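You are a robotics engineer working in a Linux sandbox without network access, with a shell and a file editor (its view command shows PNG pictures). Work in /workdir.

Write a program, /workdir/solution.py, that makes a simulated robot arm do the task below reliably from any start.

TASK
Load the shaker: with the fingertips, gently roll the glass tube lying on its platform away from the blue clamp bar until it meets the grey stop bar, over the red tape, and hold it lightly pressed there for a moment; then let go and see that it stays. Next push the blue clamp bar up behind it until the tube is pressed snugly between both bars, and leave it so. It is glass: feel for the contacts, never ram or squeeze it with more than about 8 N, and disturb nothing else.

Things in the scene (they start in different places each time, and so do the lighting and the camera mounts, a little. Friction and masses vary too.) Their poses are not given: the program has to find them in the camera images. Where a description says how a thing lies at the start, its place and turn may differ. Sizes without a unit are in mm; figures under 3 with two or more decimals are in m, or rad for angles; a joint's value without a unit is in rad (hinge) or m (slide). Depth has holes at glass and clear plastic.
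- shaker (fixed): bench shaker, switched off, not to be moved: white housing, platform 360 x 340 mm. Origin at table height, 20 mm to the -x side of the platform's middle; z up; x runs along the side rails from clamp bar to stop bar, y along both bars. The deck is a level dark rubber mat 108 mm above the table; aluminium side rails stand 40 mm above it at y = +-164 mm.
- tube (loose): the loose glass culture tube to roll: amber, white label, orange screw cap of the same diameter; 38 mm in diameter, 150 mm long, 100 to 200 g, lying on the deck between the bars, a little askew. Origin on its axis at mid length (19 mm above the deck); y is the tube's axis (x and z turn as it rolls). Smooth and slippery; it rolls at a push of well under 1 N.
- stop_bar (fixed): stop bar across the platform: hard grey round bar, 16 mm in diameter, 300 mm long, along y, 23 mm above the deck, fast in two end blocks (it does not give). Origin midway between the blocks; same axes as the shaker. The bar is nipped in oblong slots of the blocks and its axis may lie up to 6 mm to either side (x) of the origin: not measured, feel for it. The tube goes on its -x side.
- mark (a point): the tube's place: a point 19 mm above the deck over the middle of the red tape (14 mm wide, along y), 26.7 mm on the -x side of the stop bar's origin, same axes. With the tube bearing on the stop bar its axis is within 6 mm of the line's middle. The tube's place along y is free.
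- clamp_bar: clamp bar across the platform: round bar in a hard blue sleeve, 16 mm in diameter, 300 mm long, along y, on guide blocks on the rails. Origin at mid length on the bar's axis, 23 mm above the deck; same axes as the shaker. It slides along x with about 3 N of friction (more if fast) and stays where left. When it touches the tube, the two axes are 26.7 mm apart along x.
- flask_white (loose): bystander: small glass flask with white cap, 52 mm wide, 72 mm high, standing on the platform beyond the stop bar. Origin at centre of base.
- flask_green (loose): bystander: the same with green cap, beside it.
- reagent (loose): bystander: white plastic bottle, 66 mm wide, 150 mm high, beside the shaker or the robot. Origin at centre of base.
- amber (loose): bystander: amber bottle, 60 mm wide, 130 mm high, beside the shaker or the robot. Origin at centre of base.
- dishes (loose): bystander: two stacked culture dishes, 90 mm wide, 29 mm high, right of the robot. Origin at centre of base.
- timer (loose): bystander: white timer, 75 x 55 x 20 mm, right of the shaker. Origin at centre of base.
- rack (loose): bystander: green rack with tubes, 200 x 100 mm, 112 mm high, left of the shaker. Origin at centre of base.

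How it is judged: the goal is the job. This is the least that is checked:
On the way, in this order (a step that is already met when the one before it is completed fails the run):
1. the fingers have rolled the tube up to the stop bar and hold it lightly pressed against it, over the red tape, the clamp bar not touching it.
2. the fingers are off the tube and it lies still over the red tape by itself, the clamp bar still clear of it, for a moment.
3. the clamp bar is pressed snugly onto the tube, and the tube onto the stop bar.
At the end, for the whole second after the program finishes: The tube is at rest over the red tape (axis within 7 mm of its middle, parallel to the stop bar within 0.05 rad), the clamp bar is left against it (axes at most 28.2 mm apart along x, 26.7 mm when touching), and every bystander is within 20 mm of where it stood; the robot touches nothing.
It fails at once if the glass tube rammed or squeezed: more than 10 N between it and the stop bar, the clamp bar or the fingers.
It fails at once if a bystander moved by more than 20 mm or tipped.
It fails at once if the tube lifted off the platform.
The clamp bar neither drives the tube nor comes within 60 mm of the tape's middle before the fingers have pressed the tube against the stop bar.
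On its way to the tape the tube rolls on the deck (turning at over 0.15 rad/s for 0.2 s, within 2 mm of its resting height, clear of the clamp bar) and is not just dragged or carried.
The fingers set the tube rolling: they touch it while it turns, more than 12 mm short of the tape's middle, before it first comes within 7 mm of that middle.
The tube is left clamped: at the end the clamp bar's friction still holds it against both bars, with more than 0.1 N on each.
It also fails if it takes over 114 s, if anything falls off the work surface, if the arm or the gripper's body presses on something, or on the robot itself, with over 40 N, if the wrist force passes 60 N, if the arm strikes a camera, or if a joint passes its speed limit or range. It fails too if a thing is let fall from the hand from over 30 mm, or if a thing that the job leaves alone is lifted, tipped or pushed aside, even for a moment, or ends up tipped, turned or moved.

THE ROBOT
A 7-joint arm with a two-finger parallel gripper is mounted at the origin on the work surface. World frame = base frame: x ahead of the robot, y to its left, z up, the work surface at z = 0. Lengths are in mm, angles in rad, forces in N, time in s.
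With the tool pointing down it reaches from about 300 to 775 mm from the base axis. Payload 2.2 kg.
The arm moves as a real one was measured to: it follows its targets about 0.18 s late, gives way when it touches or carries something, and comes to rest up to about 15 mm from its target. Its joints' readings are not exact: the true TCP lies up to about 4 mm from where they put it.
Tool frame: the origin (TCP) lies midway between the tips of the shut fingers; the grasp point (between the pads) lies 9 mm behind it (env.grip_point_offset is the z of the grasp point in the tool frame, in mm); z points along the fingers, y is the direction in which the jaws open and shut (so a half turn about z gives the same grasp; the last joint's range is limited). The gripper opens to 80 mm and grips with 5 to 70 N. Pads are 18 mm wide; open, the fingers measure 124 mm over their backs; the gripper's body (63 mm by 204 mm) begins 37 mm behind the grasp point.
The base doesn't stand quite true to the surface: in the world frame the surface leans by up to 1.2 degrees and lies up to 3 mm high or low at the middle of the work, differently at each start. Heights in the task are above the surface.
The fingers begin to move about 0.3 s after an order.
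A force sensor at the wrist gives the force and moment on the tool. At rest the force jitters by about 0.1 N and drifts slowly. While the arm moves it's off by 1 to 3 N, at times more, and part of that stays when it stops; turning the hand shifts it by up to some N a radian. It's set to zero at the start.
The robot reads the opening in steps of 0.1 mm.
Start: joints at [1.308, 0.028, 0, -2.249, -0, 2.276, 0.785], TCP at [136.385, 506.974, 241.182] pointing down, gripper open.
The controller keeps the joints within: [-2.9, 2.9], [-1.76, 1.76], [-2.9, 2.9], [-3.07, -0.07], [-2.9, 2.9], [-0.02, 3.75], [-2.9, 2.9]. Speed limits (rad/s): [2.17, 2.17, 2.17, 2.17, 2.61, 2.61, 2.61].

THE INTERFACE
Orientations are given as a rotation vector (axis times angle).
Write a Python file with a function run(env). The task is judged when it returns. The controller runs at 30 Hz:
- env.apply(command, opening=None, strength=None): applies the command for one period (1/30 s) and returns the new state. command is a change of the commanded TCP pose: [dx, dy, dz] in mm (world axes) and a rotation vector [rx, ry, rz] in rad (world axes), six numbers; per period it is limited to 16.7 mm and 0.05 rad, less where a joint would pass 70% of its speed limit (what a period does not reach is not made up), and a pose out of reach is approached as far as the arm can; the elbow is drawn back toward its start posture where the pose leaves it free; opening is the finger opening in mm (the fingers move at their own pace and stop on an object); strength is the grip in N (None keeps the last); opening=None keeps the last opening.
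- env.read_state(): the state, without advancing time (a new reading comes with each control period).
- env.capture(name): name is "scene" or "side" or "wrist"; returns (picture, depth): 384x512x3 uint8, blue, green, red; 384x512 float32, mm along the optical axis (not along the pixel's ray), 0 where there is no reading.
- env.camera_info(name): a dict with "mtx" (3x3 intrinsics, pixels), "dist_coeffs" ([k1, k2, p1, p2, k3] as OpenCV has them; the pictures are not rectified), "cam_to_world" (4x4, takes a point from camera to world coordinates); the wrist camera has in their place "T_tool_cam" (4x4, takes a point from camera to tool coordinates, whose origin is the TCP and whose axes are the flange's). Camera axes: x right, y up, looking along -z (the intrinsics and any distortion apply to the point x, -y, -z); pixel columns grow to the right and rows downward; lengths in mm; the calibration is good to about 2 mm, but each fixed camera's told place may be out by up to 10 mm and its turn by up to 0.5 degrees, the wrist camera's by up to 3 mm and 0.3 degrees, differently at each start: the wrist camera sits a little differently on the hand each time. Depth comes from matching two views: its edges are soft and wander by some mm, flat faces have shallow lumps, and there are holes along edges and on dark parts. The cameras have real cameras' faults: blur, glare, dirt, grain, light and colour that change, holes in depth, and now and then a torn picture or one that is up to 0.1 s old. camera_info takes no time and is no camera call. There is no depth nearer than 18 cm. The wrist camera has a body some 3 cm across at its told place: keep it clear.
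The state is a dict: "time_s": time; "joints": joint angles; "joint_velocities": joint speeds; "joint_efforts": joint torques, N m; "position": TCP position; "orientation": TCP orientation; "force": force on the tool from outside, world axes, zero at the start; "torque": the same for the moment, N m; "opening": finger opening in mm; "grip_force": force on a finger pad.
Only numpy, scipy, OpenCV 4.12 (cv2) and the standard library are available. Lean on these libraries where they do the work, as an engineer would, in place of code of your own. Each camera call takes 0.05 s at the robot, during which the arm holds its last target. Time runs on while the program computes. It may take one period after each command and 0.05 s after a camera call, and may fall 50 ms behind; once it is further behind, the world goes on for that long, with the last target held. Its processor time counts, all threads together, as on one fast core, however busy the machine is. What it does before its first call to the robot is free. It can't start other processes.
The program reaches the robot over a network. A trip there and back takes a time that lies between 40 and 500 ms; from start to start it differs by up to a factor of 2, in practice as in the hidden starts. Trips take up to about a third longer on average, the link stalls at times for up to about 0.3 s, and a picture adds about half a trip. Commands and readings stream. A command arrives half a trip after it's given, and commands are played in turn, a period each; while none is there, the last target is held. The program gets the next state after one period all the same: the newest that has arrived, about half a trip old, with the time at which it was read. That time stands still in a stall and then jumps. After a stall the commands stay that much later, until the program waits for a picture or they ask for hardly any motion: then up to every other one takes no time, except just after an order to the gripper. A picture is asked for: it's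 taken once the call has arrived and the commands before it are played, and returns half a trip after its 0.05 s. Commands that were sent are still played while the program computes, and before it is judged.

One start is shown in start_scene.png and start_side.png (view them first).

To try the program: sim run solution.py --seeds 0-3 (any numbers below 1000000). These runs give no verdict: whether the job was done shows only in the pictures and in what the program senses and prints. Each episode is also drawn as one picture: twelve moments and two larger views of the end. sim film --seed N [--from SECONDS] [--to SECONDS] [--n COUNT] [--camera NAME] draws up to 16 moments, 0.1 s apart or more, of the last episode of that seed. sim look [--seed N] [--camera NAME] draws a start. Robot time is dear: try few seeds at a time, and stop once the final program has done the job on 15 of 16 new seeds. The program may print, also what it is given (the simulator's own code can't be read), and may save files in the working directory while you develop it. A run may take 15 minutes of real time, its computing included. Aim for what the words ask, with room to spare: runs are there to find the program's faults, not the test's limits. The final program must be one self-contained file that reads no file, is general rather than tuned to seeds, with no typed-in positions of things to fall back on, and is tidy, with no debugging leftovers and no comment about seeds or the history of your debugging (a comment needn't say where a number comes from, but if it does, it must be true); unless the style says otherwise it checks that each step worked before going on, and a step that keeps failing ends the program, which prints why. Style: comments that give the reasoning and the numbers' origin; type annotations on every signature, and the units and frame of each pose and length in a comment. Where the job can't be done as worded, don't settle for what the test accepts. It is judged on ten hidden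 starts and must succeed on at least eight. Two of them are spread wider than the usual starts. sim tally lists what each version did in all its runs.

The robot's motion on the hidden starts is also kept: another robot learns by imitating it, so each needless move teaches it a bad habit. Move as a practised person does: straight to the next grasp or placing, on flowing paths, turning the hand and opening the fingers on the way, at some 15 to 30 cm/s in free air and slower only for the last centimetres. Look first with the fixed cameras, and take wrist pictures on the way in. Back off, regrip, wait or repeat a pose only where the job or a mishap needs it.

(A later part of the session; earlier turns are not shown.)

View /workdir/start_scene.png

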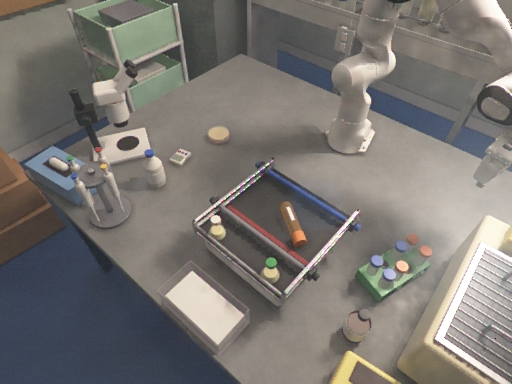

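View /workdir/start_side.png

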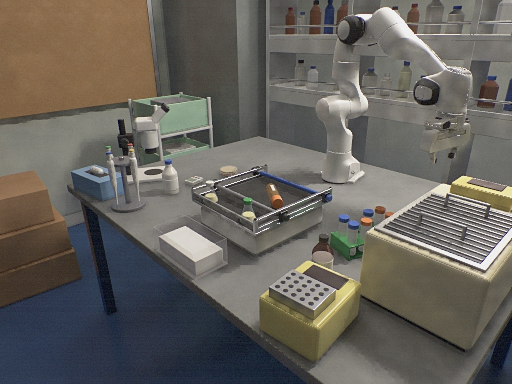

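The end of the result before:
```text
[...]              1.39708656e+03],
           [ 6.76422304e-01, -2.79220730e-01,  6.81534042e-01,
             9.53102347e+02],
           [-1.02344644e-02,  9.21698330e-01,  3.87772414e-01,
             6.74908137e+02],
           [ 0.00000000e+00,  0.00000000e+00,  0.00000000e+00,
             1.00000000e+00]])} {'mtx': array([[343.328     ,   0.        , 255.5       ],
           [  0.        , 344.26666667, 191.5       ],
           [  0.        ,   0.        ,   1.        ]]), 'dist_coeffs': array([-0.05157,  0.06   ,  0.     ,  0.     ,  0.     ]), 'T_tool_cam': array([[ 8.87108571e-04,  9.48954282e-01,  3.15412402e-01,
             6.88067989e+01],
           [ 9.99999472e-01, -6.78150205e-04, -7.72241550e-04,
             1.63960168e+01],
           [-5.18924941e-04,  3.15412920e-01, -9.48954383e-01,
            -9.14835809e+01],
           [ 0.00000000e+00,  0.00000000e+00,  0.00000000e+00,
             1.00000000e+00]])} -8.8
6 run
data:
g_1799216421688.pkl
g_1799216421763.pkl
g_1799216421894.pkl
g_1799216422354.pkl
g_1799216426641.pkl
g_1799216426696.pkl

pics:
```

```bash
cd /workdir; cat > v1.py <<'E'
import pickle,glob,numpy as np,cv2
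def cloud(depth,info,T):
    h,w=depth.shape
    uv=np.stack(np.meshgrid(np.arange(w),np.arange(h)),-1).reshape(-1,1,2).astype(np.float32)
    xy=cv2.undistortPoints(uv,info['mtx'],info['dist_coeffs']).reshape(h,w,2)
    P=np.dstack([xy[...,0]*depth,-xy[...,1]*depth,-depth])
    return P@T[:3,:3].T+T[:3,3]
def ortho(img,info,T,z,x0=250,x1=850,y0=-300,y1=300,s=1):
    X,Y=np.meshgrid(np.arange(x0,x1,s),np.arange(y0,y1,s),indexing='ij')
    P=np.dstack([X,Y,np.full(X.shape,z)]).reshape(-1,3).astype(float)
    C=(P-T[:3,3])@T[:3,:3]*[1,-1,-1]
    uv=cv2.projectPoints(C,np.zeros(3),np.zeros(3),info['mtx'],info['dist_coeffs'])[0].reshape(*X.shape,2).astype(np.float32)
    return cv2.remap(img,uv[...,0],uv[...,1],cv2.INTER_CUBIC)
if __name__=='__main__':
  o=[];o2=[]
  for f in sorted(glob.glob('data/g_*')):
    d=pickle.load(open(f,'rb'));i=d['scene_info']
    o.append(ortho(d['scene'][0],i,i['cam_to_world'],128))
    P=cloud(d['scene'][1],i,i['cam_to_world'])
    z=cv2.applyColorMap(np.clip((P[...,2]-80)*3,0,255).astype(np.uint8),cv2.COLORMAP_JET);z[d['scene'][1]==0]=0
    o2.append(ortho(z,i,i['cam_to_world'],128))
  cv2.imwrite('a.png',np.vstack([np.hstack(o[:3]),np.hstack(o[3:])]))
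  cv2.imwrite('b.png',np.vstack([np.hstack(o2[:3]),np.hstack(o2[3:])]))
  cv2.imwrite('c.png',d['wrist'][0])
E
python3 v1.py
```

View /workdir/a.png

View /workdir/b.png

View /workdir/c.png

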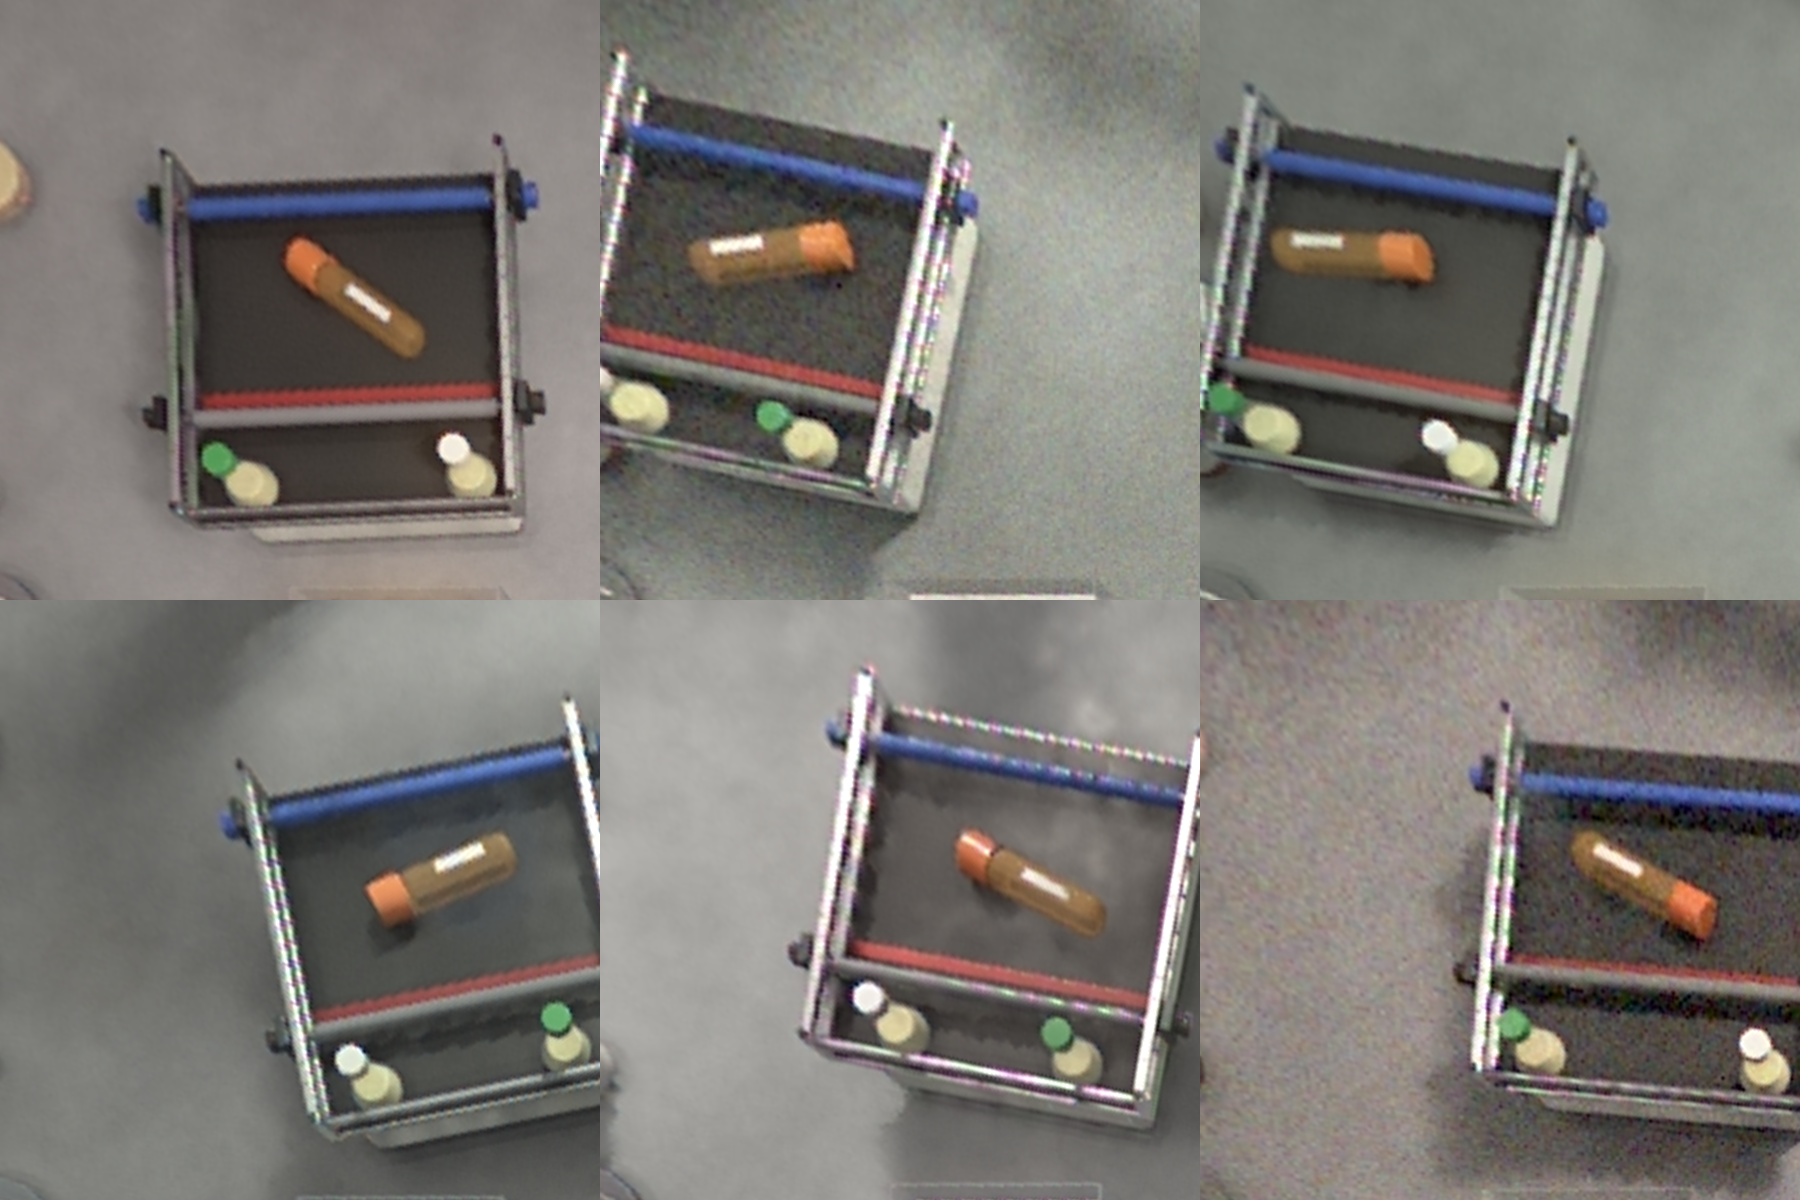

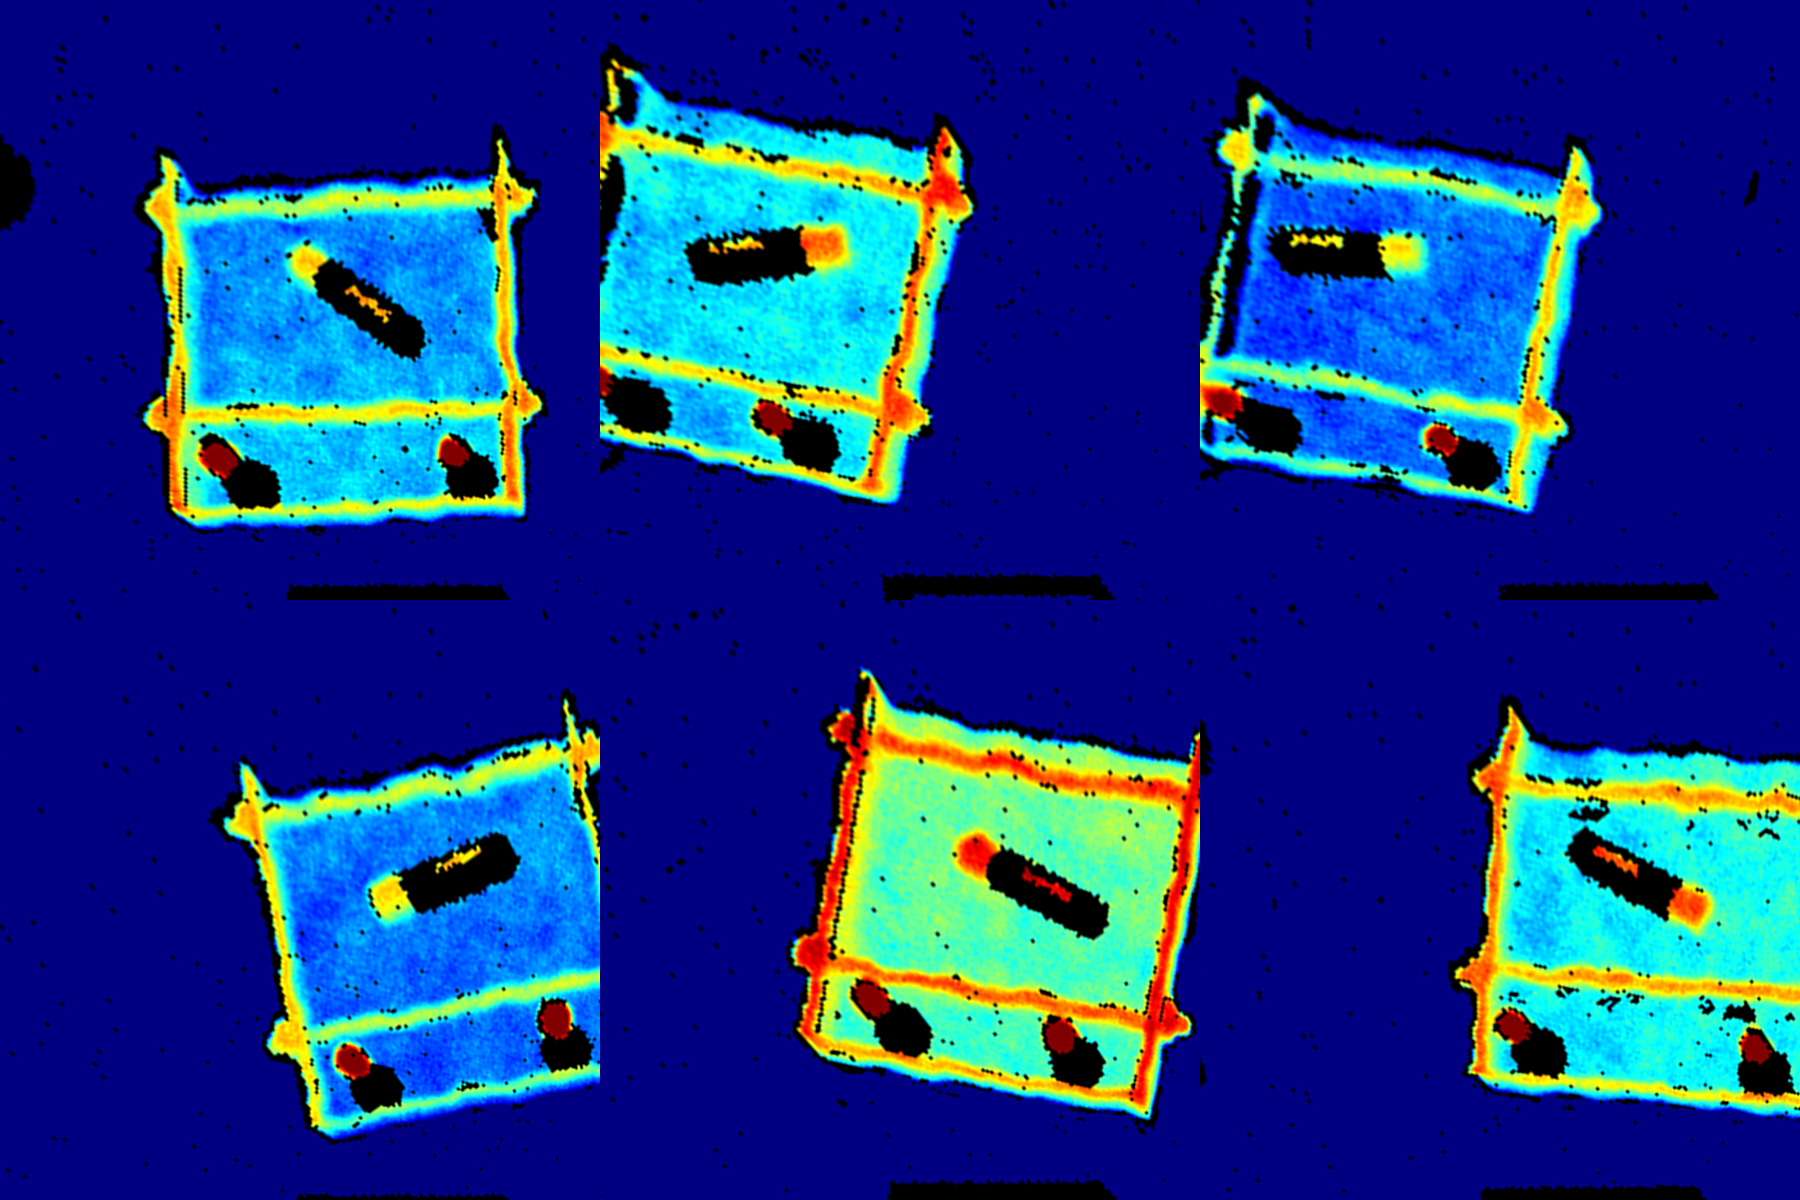

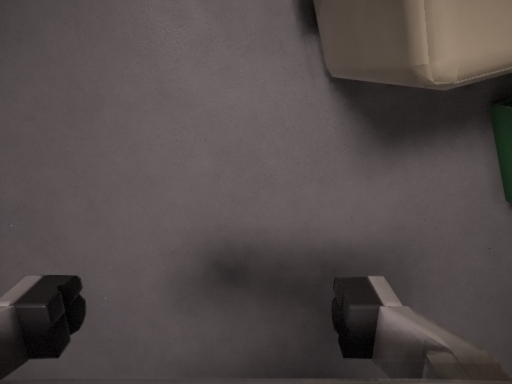

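```bash
cd /workdir; cat > v2.py <<'E'
from v1 import *
o=[]
for f in sorted(glob.glob('data/g_*')):
    d=pickle.load(open(f,'rb'));i=d['scene_info']
    im=cv2.GaussianBlur(d['scene'][0].astype(np.float32),(0,0),0.8)
    P=cloud(d['scene'][1],i,i['cam_to_world'])
    tab=(abs(P[...,2])<20)&(d['scene'][1]>0)
    g=np.median(im[tab],0); print(g)
    im=im*g.mean()/g
    L=np.log(im+10)
    rg=L[...,2]-L[...,1]; gb=L[...,1]-L[...,0]
    v=np.hstack([cv2.applyColorMap(np.clip(128+a*128,0,255).astype(np.uint8),cv2.COLORMAP_TURBO)[130:340,150:420] for a in (rg,gb)]+[d['scene'][0][130:340,150:420]])
    o.append(v)
cv2.imwrite('a.png',np.hstack([np.vstack(o[:3]),np.vstack(o[3:])]))
E
python3 v2.py; sim look --seed 1 --camera side; ls pics
```

View /workdir/a.png

```text
[126.43143 129.13437 135.89734]
[136.29727 144.93378 142.86824]
[125.87514 134.60706 131.3229 ]
[119.89293 123.94895 122.89788]
[133.81708 137.66635 139.04494]
[127.34808 132.94827 141.31914]
picture: /workdir/pics/look_1.png
look_1.png
```

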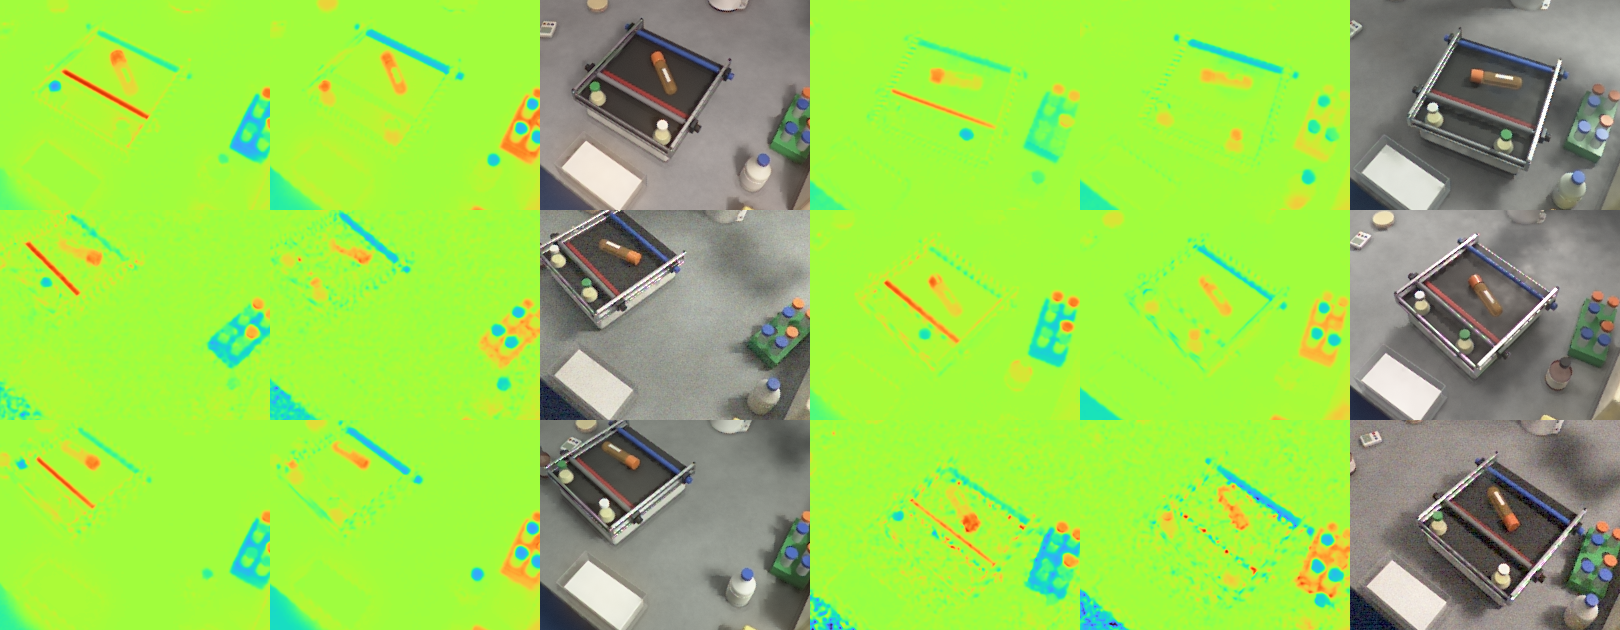

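```bash
cd /workdir; cat > per.py <<'E'
from __future__ import annotations
from dataclasses import dataclass
from typing import Any
import cv2
import numpy as np
from scipy.optimize import least_squares
from scipy.spatial.transform import Rotation
Array=np.ndarray
DECK_HEIGHT=108.;BAR_HEIGHT=23.;TUBE_RADIUS=19.;TUBE_LENGTH=150.
class StepFailed(Exception): pass
def pose(R,p):
    T=np.eye(4);T[:3,:3]=R;T[:3,3]=p;return T
def planar(x,y,yaw,z=0.):
    return pose(Rotation.from_euler('z',yaw).as_matrix(),[x,y,z])
def transform(T,p): return p@T[:3,:3].T+T[:3,3]
class View:
    def __init__(s,img,depth,info,T):
        s.K=info['mtx'];s.dist=info['dist_coeffs'];s.T=T;s.depth=depth
        L=np.log(cv2.GaussianBlur(img.astype(np.float32),(0,0),0.8)+15)
        b,g,r=cv2.split(L)
        s.warm=r-b; s.warm-=np.median(s.warm[::4,::4])
        s.red=r-g; s.red-=np.median(s.red[::4,::4]); s.img=img
    def plan(s,field,frame,xs,ys,z,fill=np.nan):
        X,Y=np.meshgrid(xs,ys)
        c=transform(np.linalg.inv(s.T)@frame,np.dstack([X,Y,np.full(X.shape,z)]))*[1,-1,-1]
        a,b=c[...,0]/c[...,2],c[...,1]/c[...,2]
        k1,k2,p1,p2,k3=s.dist;r2=np.minimum(a*a+b*b,1.2);k=1+r2*(k1+r2*(k2+r2*k3))
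        u=(a*k+2*p1*a*b+p2*(r2+2*a*a))*s.K[0,0]+s.K[0,2];v=(b*k+2*p2*a*b+p1*(r2+2*b*b))*s.K[1,1]+s.K[1,2]
        return cv2.remap(field,u.astype(np.float32),v.astype(np.float32),cv2.INTER_LINEAR,borderValue=fill)
    def cloud(s,step=3):
        v,u=np.nonzero(s.depth[::step,::step]>0);u=u*step;v=v*step
        xy=cv2.undistortPoints(np.c_[u,v].astype(np.float32)[:,None],s.K,s.dist)[:,0]
        d=s.depth[v,u]
        return transform(s.T,np.c_[xy[:,0]*d,-xy[:,1]*d,-d])
def search(view,field,z):
    st=3.;g=np.arange(-480,481,st);centre=planar(550,0,0)
    plan=view.plan(field,centre,g,g,z,0.)
    n=len(g);best=(-1,)
    for yaw in np.arange(-0.8,0.81,0.04):
        M=cv2.getRotationMatrix2D(((n-1)/2,)*2,np.degrees(yaw),1)
        b=cv2.blur(cv2.warpAffine(np.clip(plan,-.2,.5),M,(n,n)),(3,97))
        r=b-np.maximum(np.roll(b,7,1),np.roll(b,-7,1))
        _,m,_,(i,j)=cv2.minMaxLoc(r)
        if m>best[0]:best=(m,centre@planar(0,0,yaw)@planar(g[i],g[j],0))
    return best
E
cat > v3.py <<'E'
from per import *
import pickle,glob,time
for f in sorted(glob.glob('data/g_*')):
    d=pickle.load(open(f,'rb'));i=d['scene_info']
    t=time.process_time()
    v=View(*d['scene'],i,i['cam_to_world'])
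    m,B=search(v,-v.warm,131);m2,T=search(v,v.red,108)
    print(round(m,2),round(m2,2),B[:2,3].round(),T[:2,3].round(),np.arctan2(B[1,0],B[0,0]).round(2),np.arctan2(T[1,0],T[0,0]).round(2),(np.linalg.inv(B)@T)[:2,3].round(),time.process_time()-t)
E
python3 v3.py
```

```text
0.46 0.46 [455.  41.] [633.  36.] 0.04 0.04 [177. -12.] 0.12862884000000008
0.44 0.45 [ 416. -120.] [ 598. -172.] -0.2 -0.2 [189. -15.] 0.12721894899999997
0.44 0.45 [436. -88.] [ 614. -129.] -0.16 -0.16 [183. -12.] 0.13091606299999992
0.39 0.42 [440. 119.] [627. 150.] 0.2 0.2 [189.  -6.] 0.10897691400000009
0.48 0.42 [423. 127.] [610.  86.] -0.2 -0.2 [192.  -3.] 0.09891830200000018
0.45 0.35 [447. 177.] [606. 140.] -0.08 -0.08 [162. -24.] 0.12832848699999988
```

```bash
cd /workdir; cat >> per.py <<'E'
def yaw_of(T): return float(np.arctan2(T[1,0],T[0,0]))
def fit_deck(view,frame,xmin):
    p=transform(np.linalg.inv(frame),view.cloud())
    p=p[(p[:,0]>xmin)&(p[:,0]<0)&(abs(p[:,1])<120)&(abs(p[:,2])<30)]
    A=np.c_[p[:,:2],np.ones(len(p))];c=np.array([0,0,np.median(p[:,2])])
    for tol in (8,5,3):
        k=abs(A@c-p[:,2])<tol;c=np.linalg.lstsq(A[k],p[k,2],rcond=None)[0]
    print('deck',c.round(3),k.sum(),len(k),np.std((A@c-p[:,2])[k]).round(2))
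    return frame@pose(Rotation.from_rotvec([c[1],-c[0],0]).as_matrix(),[0,0,c[2]])
def trace(view,field,frame,x,z,reach=30):
    xs=np.arange(x-reach-15,x+reach+15.);ys=np.arange(-130,131,2.)
    plan=cv2.blur(view.plan(field,frame,xs,ys,z),(1,1))
    ok=np.isfinite(plan);plan=cv2.blur(np.nan_to_num(plan),(13,5))
    r=plan[:,15:-15]-np.maximum(plan[:,:-30],plan[:,30:])
    i=r.argmax(1);m=r.max(1);k=(m>0.15)&ok[np.arange(len(ys)),i+15]
    pts=np.c_[xs[15:-15][i],ys][k].astype(np.float32)
    vx,vy,x0,y0=cv2.fitLine(pts,cv2.DIST_WELSCH,0,.01,.001).ravel()
    res=pts[:,0]-(x0+(pts[:,1]-y0)*vx/vy)
    print('trace',k.sum(),(abs(res)<2).sum(),np.median(m[k]).round(2))
    return x0-y0*vx/vy,-np.arctan(vx/vy)
def find_tube(view,frame,xmin,dbg=None):
    xs=np.arange(xmin,26.);ys=np.arange(-160,161.)
    warm=cv2.GaussianBlur(np.nan_to_num(view.plan(view.warm,frame,xs,ys,TUBE_RADIUS)),(0,0),1.5)
    red=cv2.GaussianBlur(np.nan_to_num(view.plan(view.red,frame,xs,ys,TUBE_RADIUS)),(0,0),1.5)
    yellow=warm-red
    mask=((warm>0.25)&(yellow>0.25*warm)).astype(np.uint8)
    if dbg is not None: dbg.append(np.hstack([np.nan_to_num(view.plan(view.img,frame,xs,ys,19,0)),cv2.cvtColor(mask*255,8)]))
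    mask=cv2.morphologyEx(mask,cv2.MORPH_OPEN,np.ones((5,5)))
    mask=cv2.morphologyEx(mask,cv2.MORPH_CLOSE,np.ones((11,11)))
    c=max(cv2.findContours(mask,cv2.RETR_EXTERNAL,cv2.CHAIN_APPROX_NONE)[0],key=cv2.contourArea)
    (cx,cy),(w,h),a=cv2.minAreaRect(c)
    if w>h: w,h,a=h,w,a-90
    a=(a+90)%180-90
    print('tube',xs[0]+cx,ys[0]+cy,np.radians(a),w,h)
    return xs[0]+cx,ys[0]+cy,np.radians(a)
def survey(v,dbg=None):
    m,B=search(v,-v.warm,131);m2,T=search(v,v.red,108)
    F=B@planar((np.linalg.inv(B)@T)[0,3],0,0,108);cx=-(np.linalg.inv(B)@T)[0,3]
    F=fit_deck(v,F,cx+30)
    x,a=trace(v,v.red,F,0,0);F=F@planar(x,0,a)
    cx,ca=trace(v,-v.warm,F,cx,23);print('tape',x,a,'clamp',cx,ca)
    return F,cx,find_tube(v,F,cx,dbg)
E
cat > v3.py <<'E'
from per import *
import pickle,glob,time
dbg=[]
for f in sorted(glob.glob('data/g_*')):
    d=pickle.load(open(f,'rb'));i=d['scene_info']
    v=View(*d['scene'],i,i['cam_to_world'])
    survey(v,dbg)
dbg=[cv2.copyMakeBorder(a,0,0,0,500-a.shape[1],0) for a in dbg]
cv2.imwrite('a.png',np.vstack([np.hstack(dbg[:3]),np.hstack(dbg[3:])]))
E
python3 v3.py
```

View /workdir/a.png

```text
deck [ 0.035 -0.002 -1.748] 204 276 1.56
trace 131 131 0.49
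trace 131 131 0.4
tape 1.0000005 4.371139e-08 clamp -183.0 4.371139e-08
tube -88.60521697998047 3.964447021484375 -0.7044940592209584 53.907203674316406 184.16073608398438
deck [2.000e-03 1.200e-02 2.132e+00] 171 231 1.55
trace 131 131 0.45
trace 131 126 0.39
tape 2.3682444 -0.017368272 clamp -189.8866 0.00837274
tube -98.81834411621094 9.5782470703125 0.435353268402842 67.11843872070312 168.88204956054688
deck [ 0.014  0.019 -7.746] 184 248 1.56
trace 131 131 0.42
trace 131 131 0.41
tape -4.199348 -0.018207148 clamp -186.0 4.371139e-08
tube -109.56637573242188 -57.00444030761719 0.06656816654816047 58.86931610107422 176.60794067382812
deck [-1.900e-02  6.000e-03 -8.661e+00] 260 339 1.56
trace 131 131 0.36
trace 131 131 0.34
tape -5.9999995 -4.371139e-08 clamp -188.10077 -0.00047774712
tube -101.99057006835938 2.51812744140625 0.24281880568355932 57.49181365966797 154.29995727539062
deck [-2.300e-02 -6.000e-03  9.795e+00] 225 301 1.61
trace 131 124 0.35
trace 131 131 0.38
tape 5.8669043 0.017281845 clamp -187.90463 -0.0002729456
tube -80.78407287597656 29.951126098632812 -0.32658144710559944 49.541770935058594 169.52359008789062
deck [5.000e-03 1.600e-02 5.088e+00] 219 280 1.55
trace 131 130 0.3
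trace 131 115 0.43
tape 3.1890514 -0.011774735 clamp -160.46712 -0.004974083
tube -75.2906723022461 -26.795486450195312 -0.5636711607836394 68.91581726074219 169.27517700195312
```

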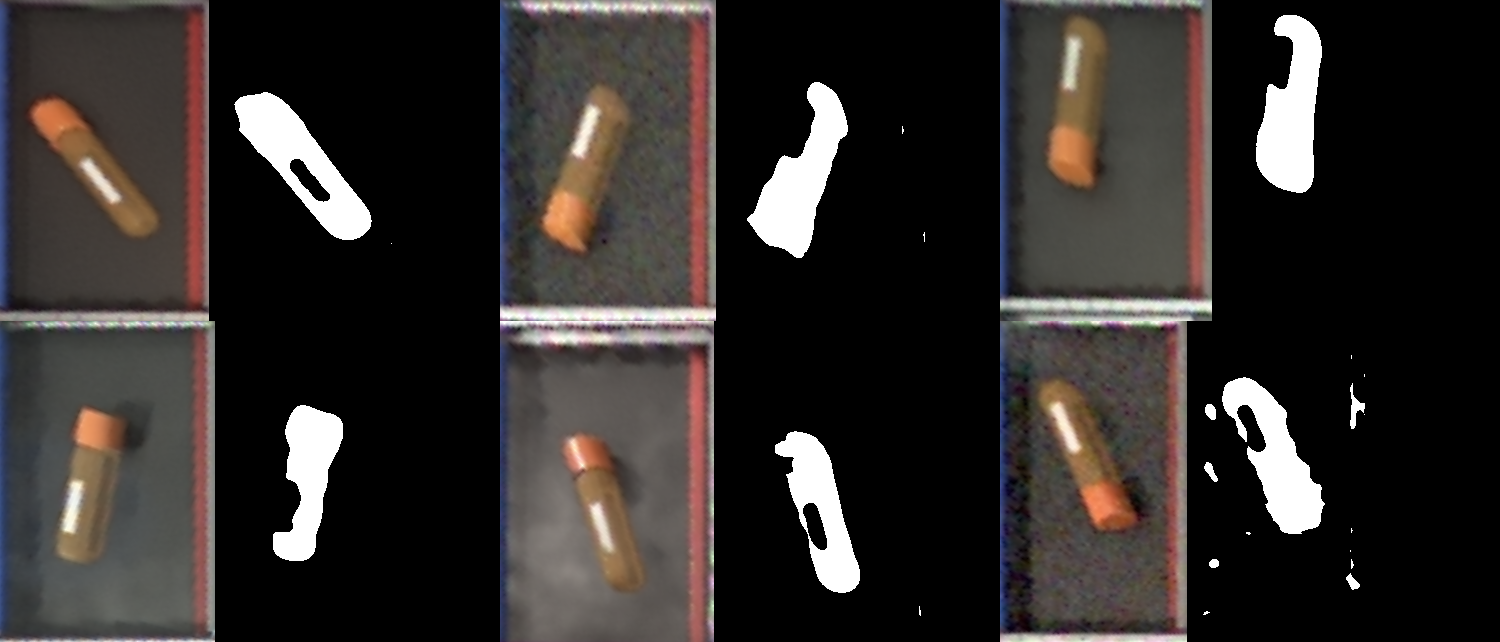

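```bash
cd /workdir; cat > exp1.py <<'E'
import sys;sys.path.insert(0,'/workdir')
exec(open('/workdir/per.py').read().replace('from __future__ import annotations',''))
import pickle,time
def run(env):
    log=[];caps=[]
    s=env.read_state();C={'p':np.array([136.385,506.974,241.182]),'R':Rotation.from_rotvec(s['orientation'])}
    def step(p,R,op=None):
        s=env.apply(np.r_[p-C['p'],(R*C['R'].inv()).as_rotvec()],op);C['p']=p;C['R']=R
        log.append((p,R.as_rotvec(),s))
    def move(T,dur,op=None,lin=False):
        p0,R0=C['p'],C['R'];R1=Rotation.from_matrix(T[:3,:3]);n=int(dur*30)
        for i in range(1,n+1):
            t=i/n;u=t if lin else t**3*(10-15*t+6*t*t)
            step(p0+u*(T[:3,3]-p0),Rotation.from_rotvec(u*(R1*R0.inv()).as_rotvec())*R0,op)
    def hold(d):
        for i in range(int(d*30)):step(C['p'],C['R'])
    def cap(n):
        a=env.read_state();im=env.capture(n);caps.append((n,im,env.camera_info(n),a,env.read_state()))
    cap('scene');i=caps[0][2]
    F,cx,(tx,ty,ta)=survey(View(*caps[0][1],i,i['cam_to_world']))
    D=np.diag([1.,-1,-1,1])
    move(F@planar(-60,ty,ta/2,170)@D,3,60);hold(.3);cap('wrist');hold(1);cap('wrist')
    move(F@planar(tx-40,ty,ta,60)@D,1.5);hold(1);cap('wrist')
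    move(F@planar(-45,ty,0,60)@D,2.5);hold(1)
    move(F@planar(-25,ty,0,60)@D,4,lin=True);hold(1);cap('wrist')
    pickle.dump((log,caps),open('/workdir/data/e1_%d.pkl'%int(time.time()*1000),'wb'))
E
sim run exp1.py --seeds 0-3 | cut -c1-200
cat > v4.py <<'E'
import pickle,glob,numpy as np,cv2
rows=[]
for f in sorted(glob.glob('data/e1_*')):
    log,caps=pickle.load(open(f,'rb'))
    rows.append(np.hstack([caps[k][1][0] for k in (1,3,4)]))
cv2.imwrite('a.png',np.vstack(rows))
E
python3 v4.py; python3 -c "import matplotlib"
```

View /workdir/a.png

```text
seed 0: ran (18.27 s, 0.09 s of it while the program computed)
  peaks (forces smoothed over 0.04 s; joint_speed as a share of its limit): {'wrist_N': 0.82, 'joint_speed': 0.36}
  printed:
    deck [2.000e-03 1.200e-02 2.132e+00] 171 231 1.55
    trace 131 131 0.45
    trace 131 126 0.39
    tape 2.3682444 -0.017368272 clamp -189.8866 0.00837274
    tube -98.81834411621094 9.5782470703125 0.435353268402842 67.11843872070312 168.88204956054688
seed 1: ran (18.97 s, 0.09 s of it while the program computed)
  peaks (forces smoothed over 0.04 s; joint_speed as a share of its limit): {'wrist_N': 0.66, 'joint_speed': 0.21}
  printed:
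    deck [-1.900e-02  6.000e-03 -8.661e+00] 260 339 1.56
    trace 131 131 0.36
    trace 131 131 0.34
    tape -5.9999995 -4.371139e-08 clamp -188.10077 -0.00047774712
    tube -101.99057006835938 2.51812744140625 0.24281880568355932 57.49181365966797 154.29995727539062
seed 2: ran (18.67 s, 0.08 s of it while the program computed)
  peaks (forces smoothed over 0.04 s; joint_speed as a share of its limit): {'wrist_N': 0.8, 'joint_speed': 0.38}
  printed:
    deck [ 0.014  0.019 -7.746] 184 248 1.56
    trace 131 131 0.42
    trace 131 131 0.41
    tape -4.199348 -0.018207148 clamp -186.0 4.371139e-08
    tube -109.56637573242188 -57.00444030761719 0.06656816654816047 58.86931610107422 176.60794067382812
seed 3: ran (18.58 s, 0.1 s of it while the program computed)
  peaks (forces smoothed over 0.04 s; joint_speed as a share of its limit): {'wrist_N': 0.69, 'joint_speed': 0.26}
  printed:
    deck [ 0.035 -0.002 -1.748] 204 276 1.56
    trace 131 131 0.49
    trace 131 131 0.4
    tape 1.0000005 4.371139e-08 clamp -183.0 4.371139e-08
    tube -88.60521697998047 3.964447021484375 -0.7044940592209584 53.907203674316406 184.16073608398438
seed 0 drawn, picture: /workdir/pics/film_10_0.png
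seed 1 drawn, picture: /workdir/pics/film_10_1.png
seed 2 drawn, picture: /workdir/pics/film_10_2.png
seed 3 drawn, picture: /workdir/pics/film_10_3.png
4 run
Traceback (most recent call last):
  File "<string>", line 1, in <module>
    import matplotlib
ModuleNotFoundError: No module named 'matplotlib'
```

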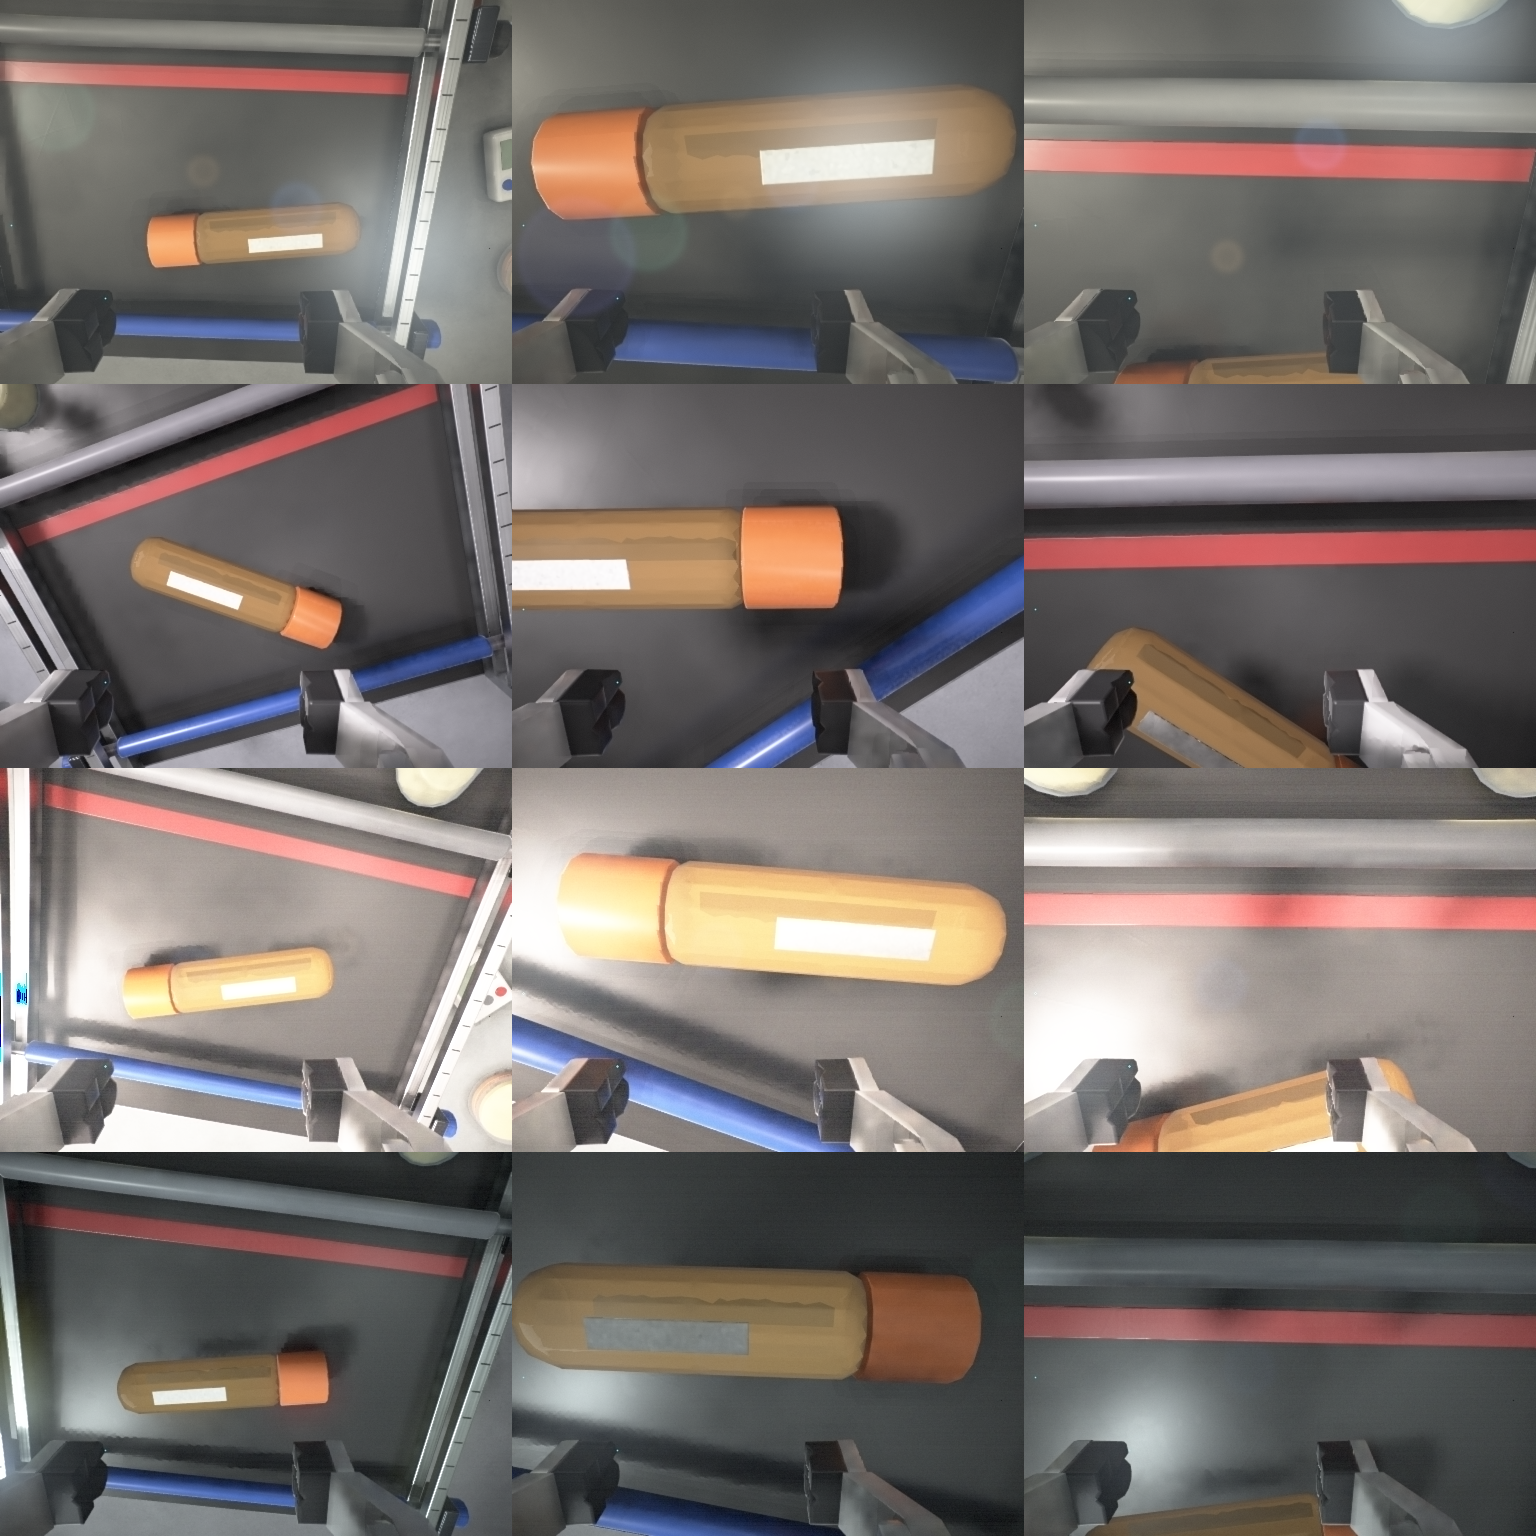

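```bash
cd /workdir; cat > plot.py <<'E'
import numpy as np,cv2
COL=[(0,0,220),(0,150,0),(220,0,0),(0,0,0),(0,160,220),(200,0,200)]
def plot(t,ys,lo,hi,title,W=900,H=230,step=None):
    im=np.full((H,W,3),255,np.uint8);t=np.array(t)
    X=lambda a:(30+(a-t[0])/(t[-1]-t[0])*(W-35));Y=lambda a:H-5-(a-lo)/(hi-lo)*(H-10)
    for g in np.arange(lo,hi+1e-9,step or (hi-lo)/8):
        cv2.line(im,(30,int(Y(g))),(W,int(Y(g))),(220,)*3);cv2.putText(im,'%g'%round(g,3),(0,int(Y(g))+4),0,.35,(0,0,0))
    for g in np.arange(np.ceil(t[0]),t[-1]):
        cv2.line(im,(int(X(g)),0),(int(X(g)),H),(230,)*3);cv2.putText(im,'%d'%g,(int(X(g)),H-8),0,.35,(0,0,0))
    for y,c in zip(np.atleast_2d(np.array(ys).T),COL):
        cv2.polylines(im,[np.c_[X(t),Y(np.clip(y,lo,hi))].astype(np.int32)],False,c,1,16)
    cv2.putText(im,title,(40,14),0,.45,(0,0,0));return im
E
cat > v5.py <<'E'
import pickle,glob
from plot import *
from scipy.spatial.transform import Rotation as R
rows=[]
for f in sorted(glob.glob('data/e1_*')):
    log,caps=pickle.load(open(f,'rb'))
    t=np.arange(len(log))/30
    e=np.array([s['position']-p for p,r,s in log]);F=np.array([s['force'] for p,r,s in log])
    er=np.array([(R.from_rotvec(s['orientation'])*R.from_rotvec(r).inv()).as_rotvec() for p,r,s in log])
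    rows.append(np.hstack([plot(t,e,-16,16,'err',W=640,H=330),plot(t,F,-4,4,'F',W=640,H=330),plot(t,er,-.04,.04,'rot',W=640,H=330)]))
    print([(c[3]['time_s'],c[4]['time_s']) for c in caps])
    print(np.round(np.diff([s['time_s'] for p,r,s in log])*30,1)[85:130])
cv2.imwrite('a.png',np.vstack(rows))
E
python3 v5.py
```

View /workdir/a.png

```text
[(0.0, 0.2667), (3.65, 4.05), (5.05, 5.45), (7.9583, 8.3583), (16.8583, 17.2583)]
[ 1.   1.   1.   0.7  1.3  0.7  1.   1.3  1.   1.   1.   1.   0.7 13.3
  0.7  1.2  1.   1.   1.   0.7  1.3  1.   1.   0.7  1.   1.   1.3  1.
  1.   0.7  1.   1.3  0.8  1.   1.3  1.   1.   0.8  1.   1.   1.   1.
  1.  13.3  0.8]
[(0.0, 0.2583), (3.6667, 4.0417), (5.0417, 5.4167), (7.925, 8.2917), (16.7917, 17.175)]
[ 1.   1.   1.   1.   1.   1.   1.   1.   1.   1.   1.   1.   1.3 12.2
  1.   1.   1.   1.   1.   1.   1.   1.3  0.8  1.   1.   1.   1.   1.
  1.   1.   1.   1.   1.   1.   1.2  0.8  1.   1.   1.   1.3  0.7  1.
  1.  12.2  1. ]
[(0.0, 0.225), (3.6167, 3.9417), (4.9417, 5.2583), (7.7583, 8.0667), (16.575, 16.8917)]
[ 1.3  1.   0.7  1.3  1.   1.   1.   0.8  1.3  1.   1.   1.   0.7 10.7
  1.   1.   1.   1.   0.8  1.3  1.   0.7  1.3  1.   1.   0.7  1.   1.3
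  0.8  1.2  0.7  1.3  1.   1.   1.   1.   1.   0.8  1.2  1.   1.   1.
  1.  10.5  1. ]
[(0.0, 0.3167), (3.7083, 4.1667), (5.1667, 5.625), (8.125, 8.575), (17.0833, 17.5417)]
[ 1.   1.   1.   1.   1.   1.   1.   1.   1.   1.   0.8  1.3  1.  14.8
  1.   1.   0.7  1.2  1.   1.   1.   1.   1.   1.   1.   1.   1.   1.
  1.   1.   1.   1.   1.   1.   1.   1.   1.   1.   1.   1.   1.   1.
  1.  14.7  1. ]
```

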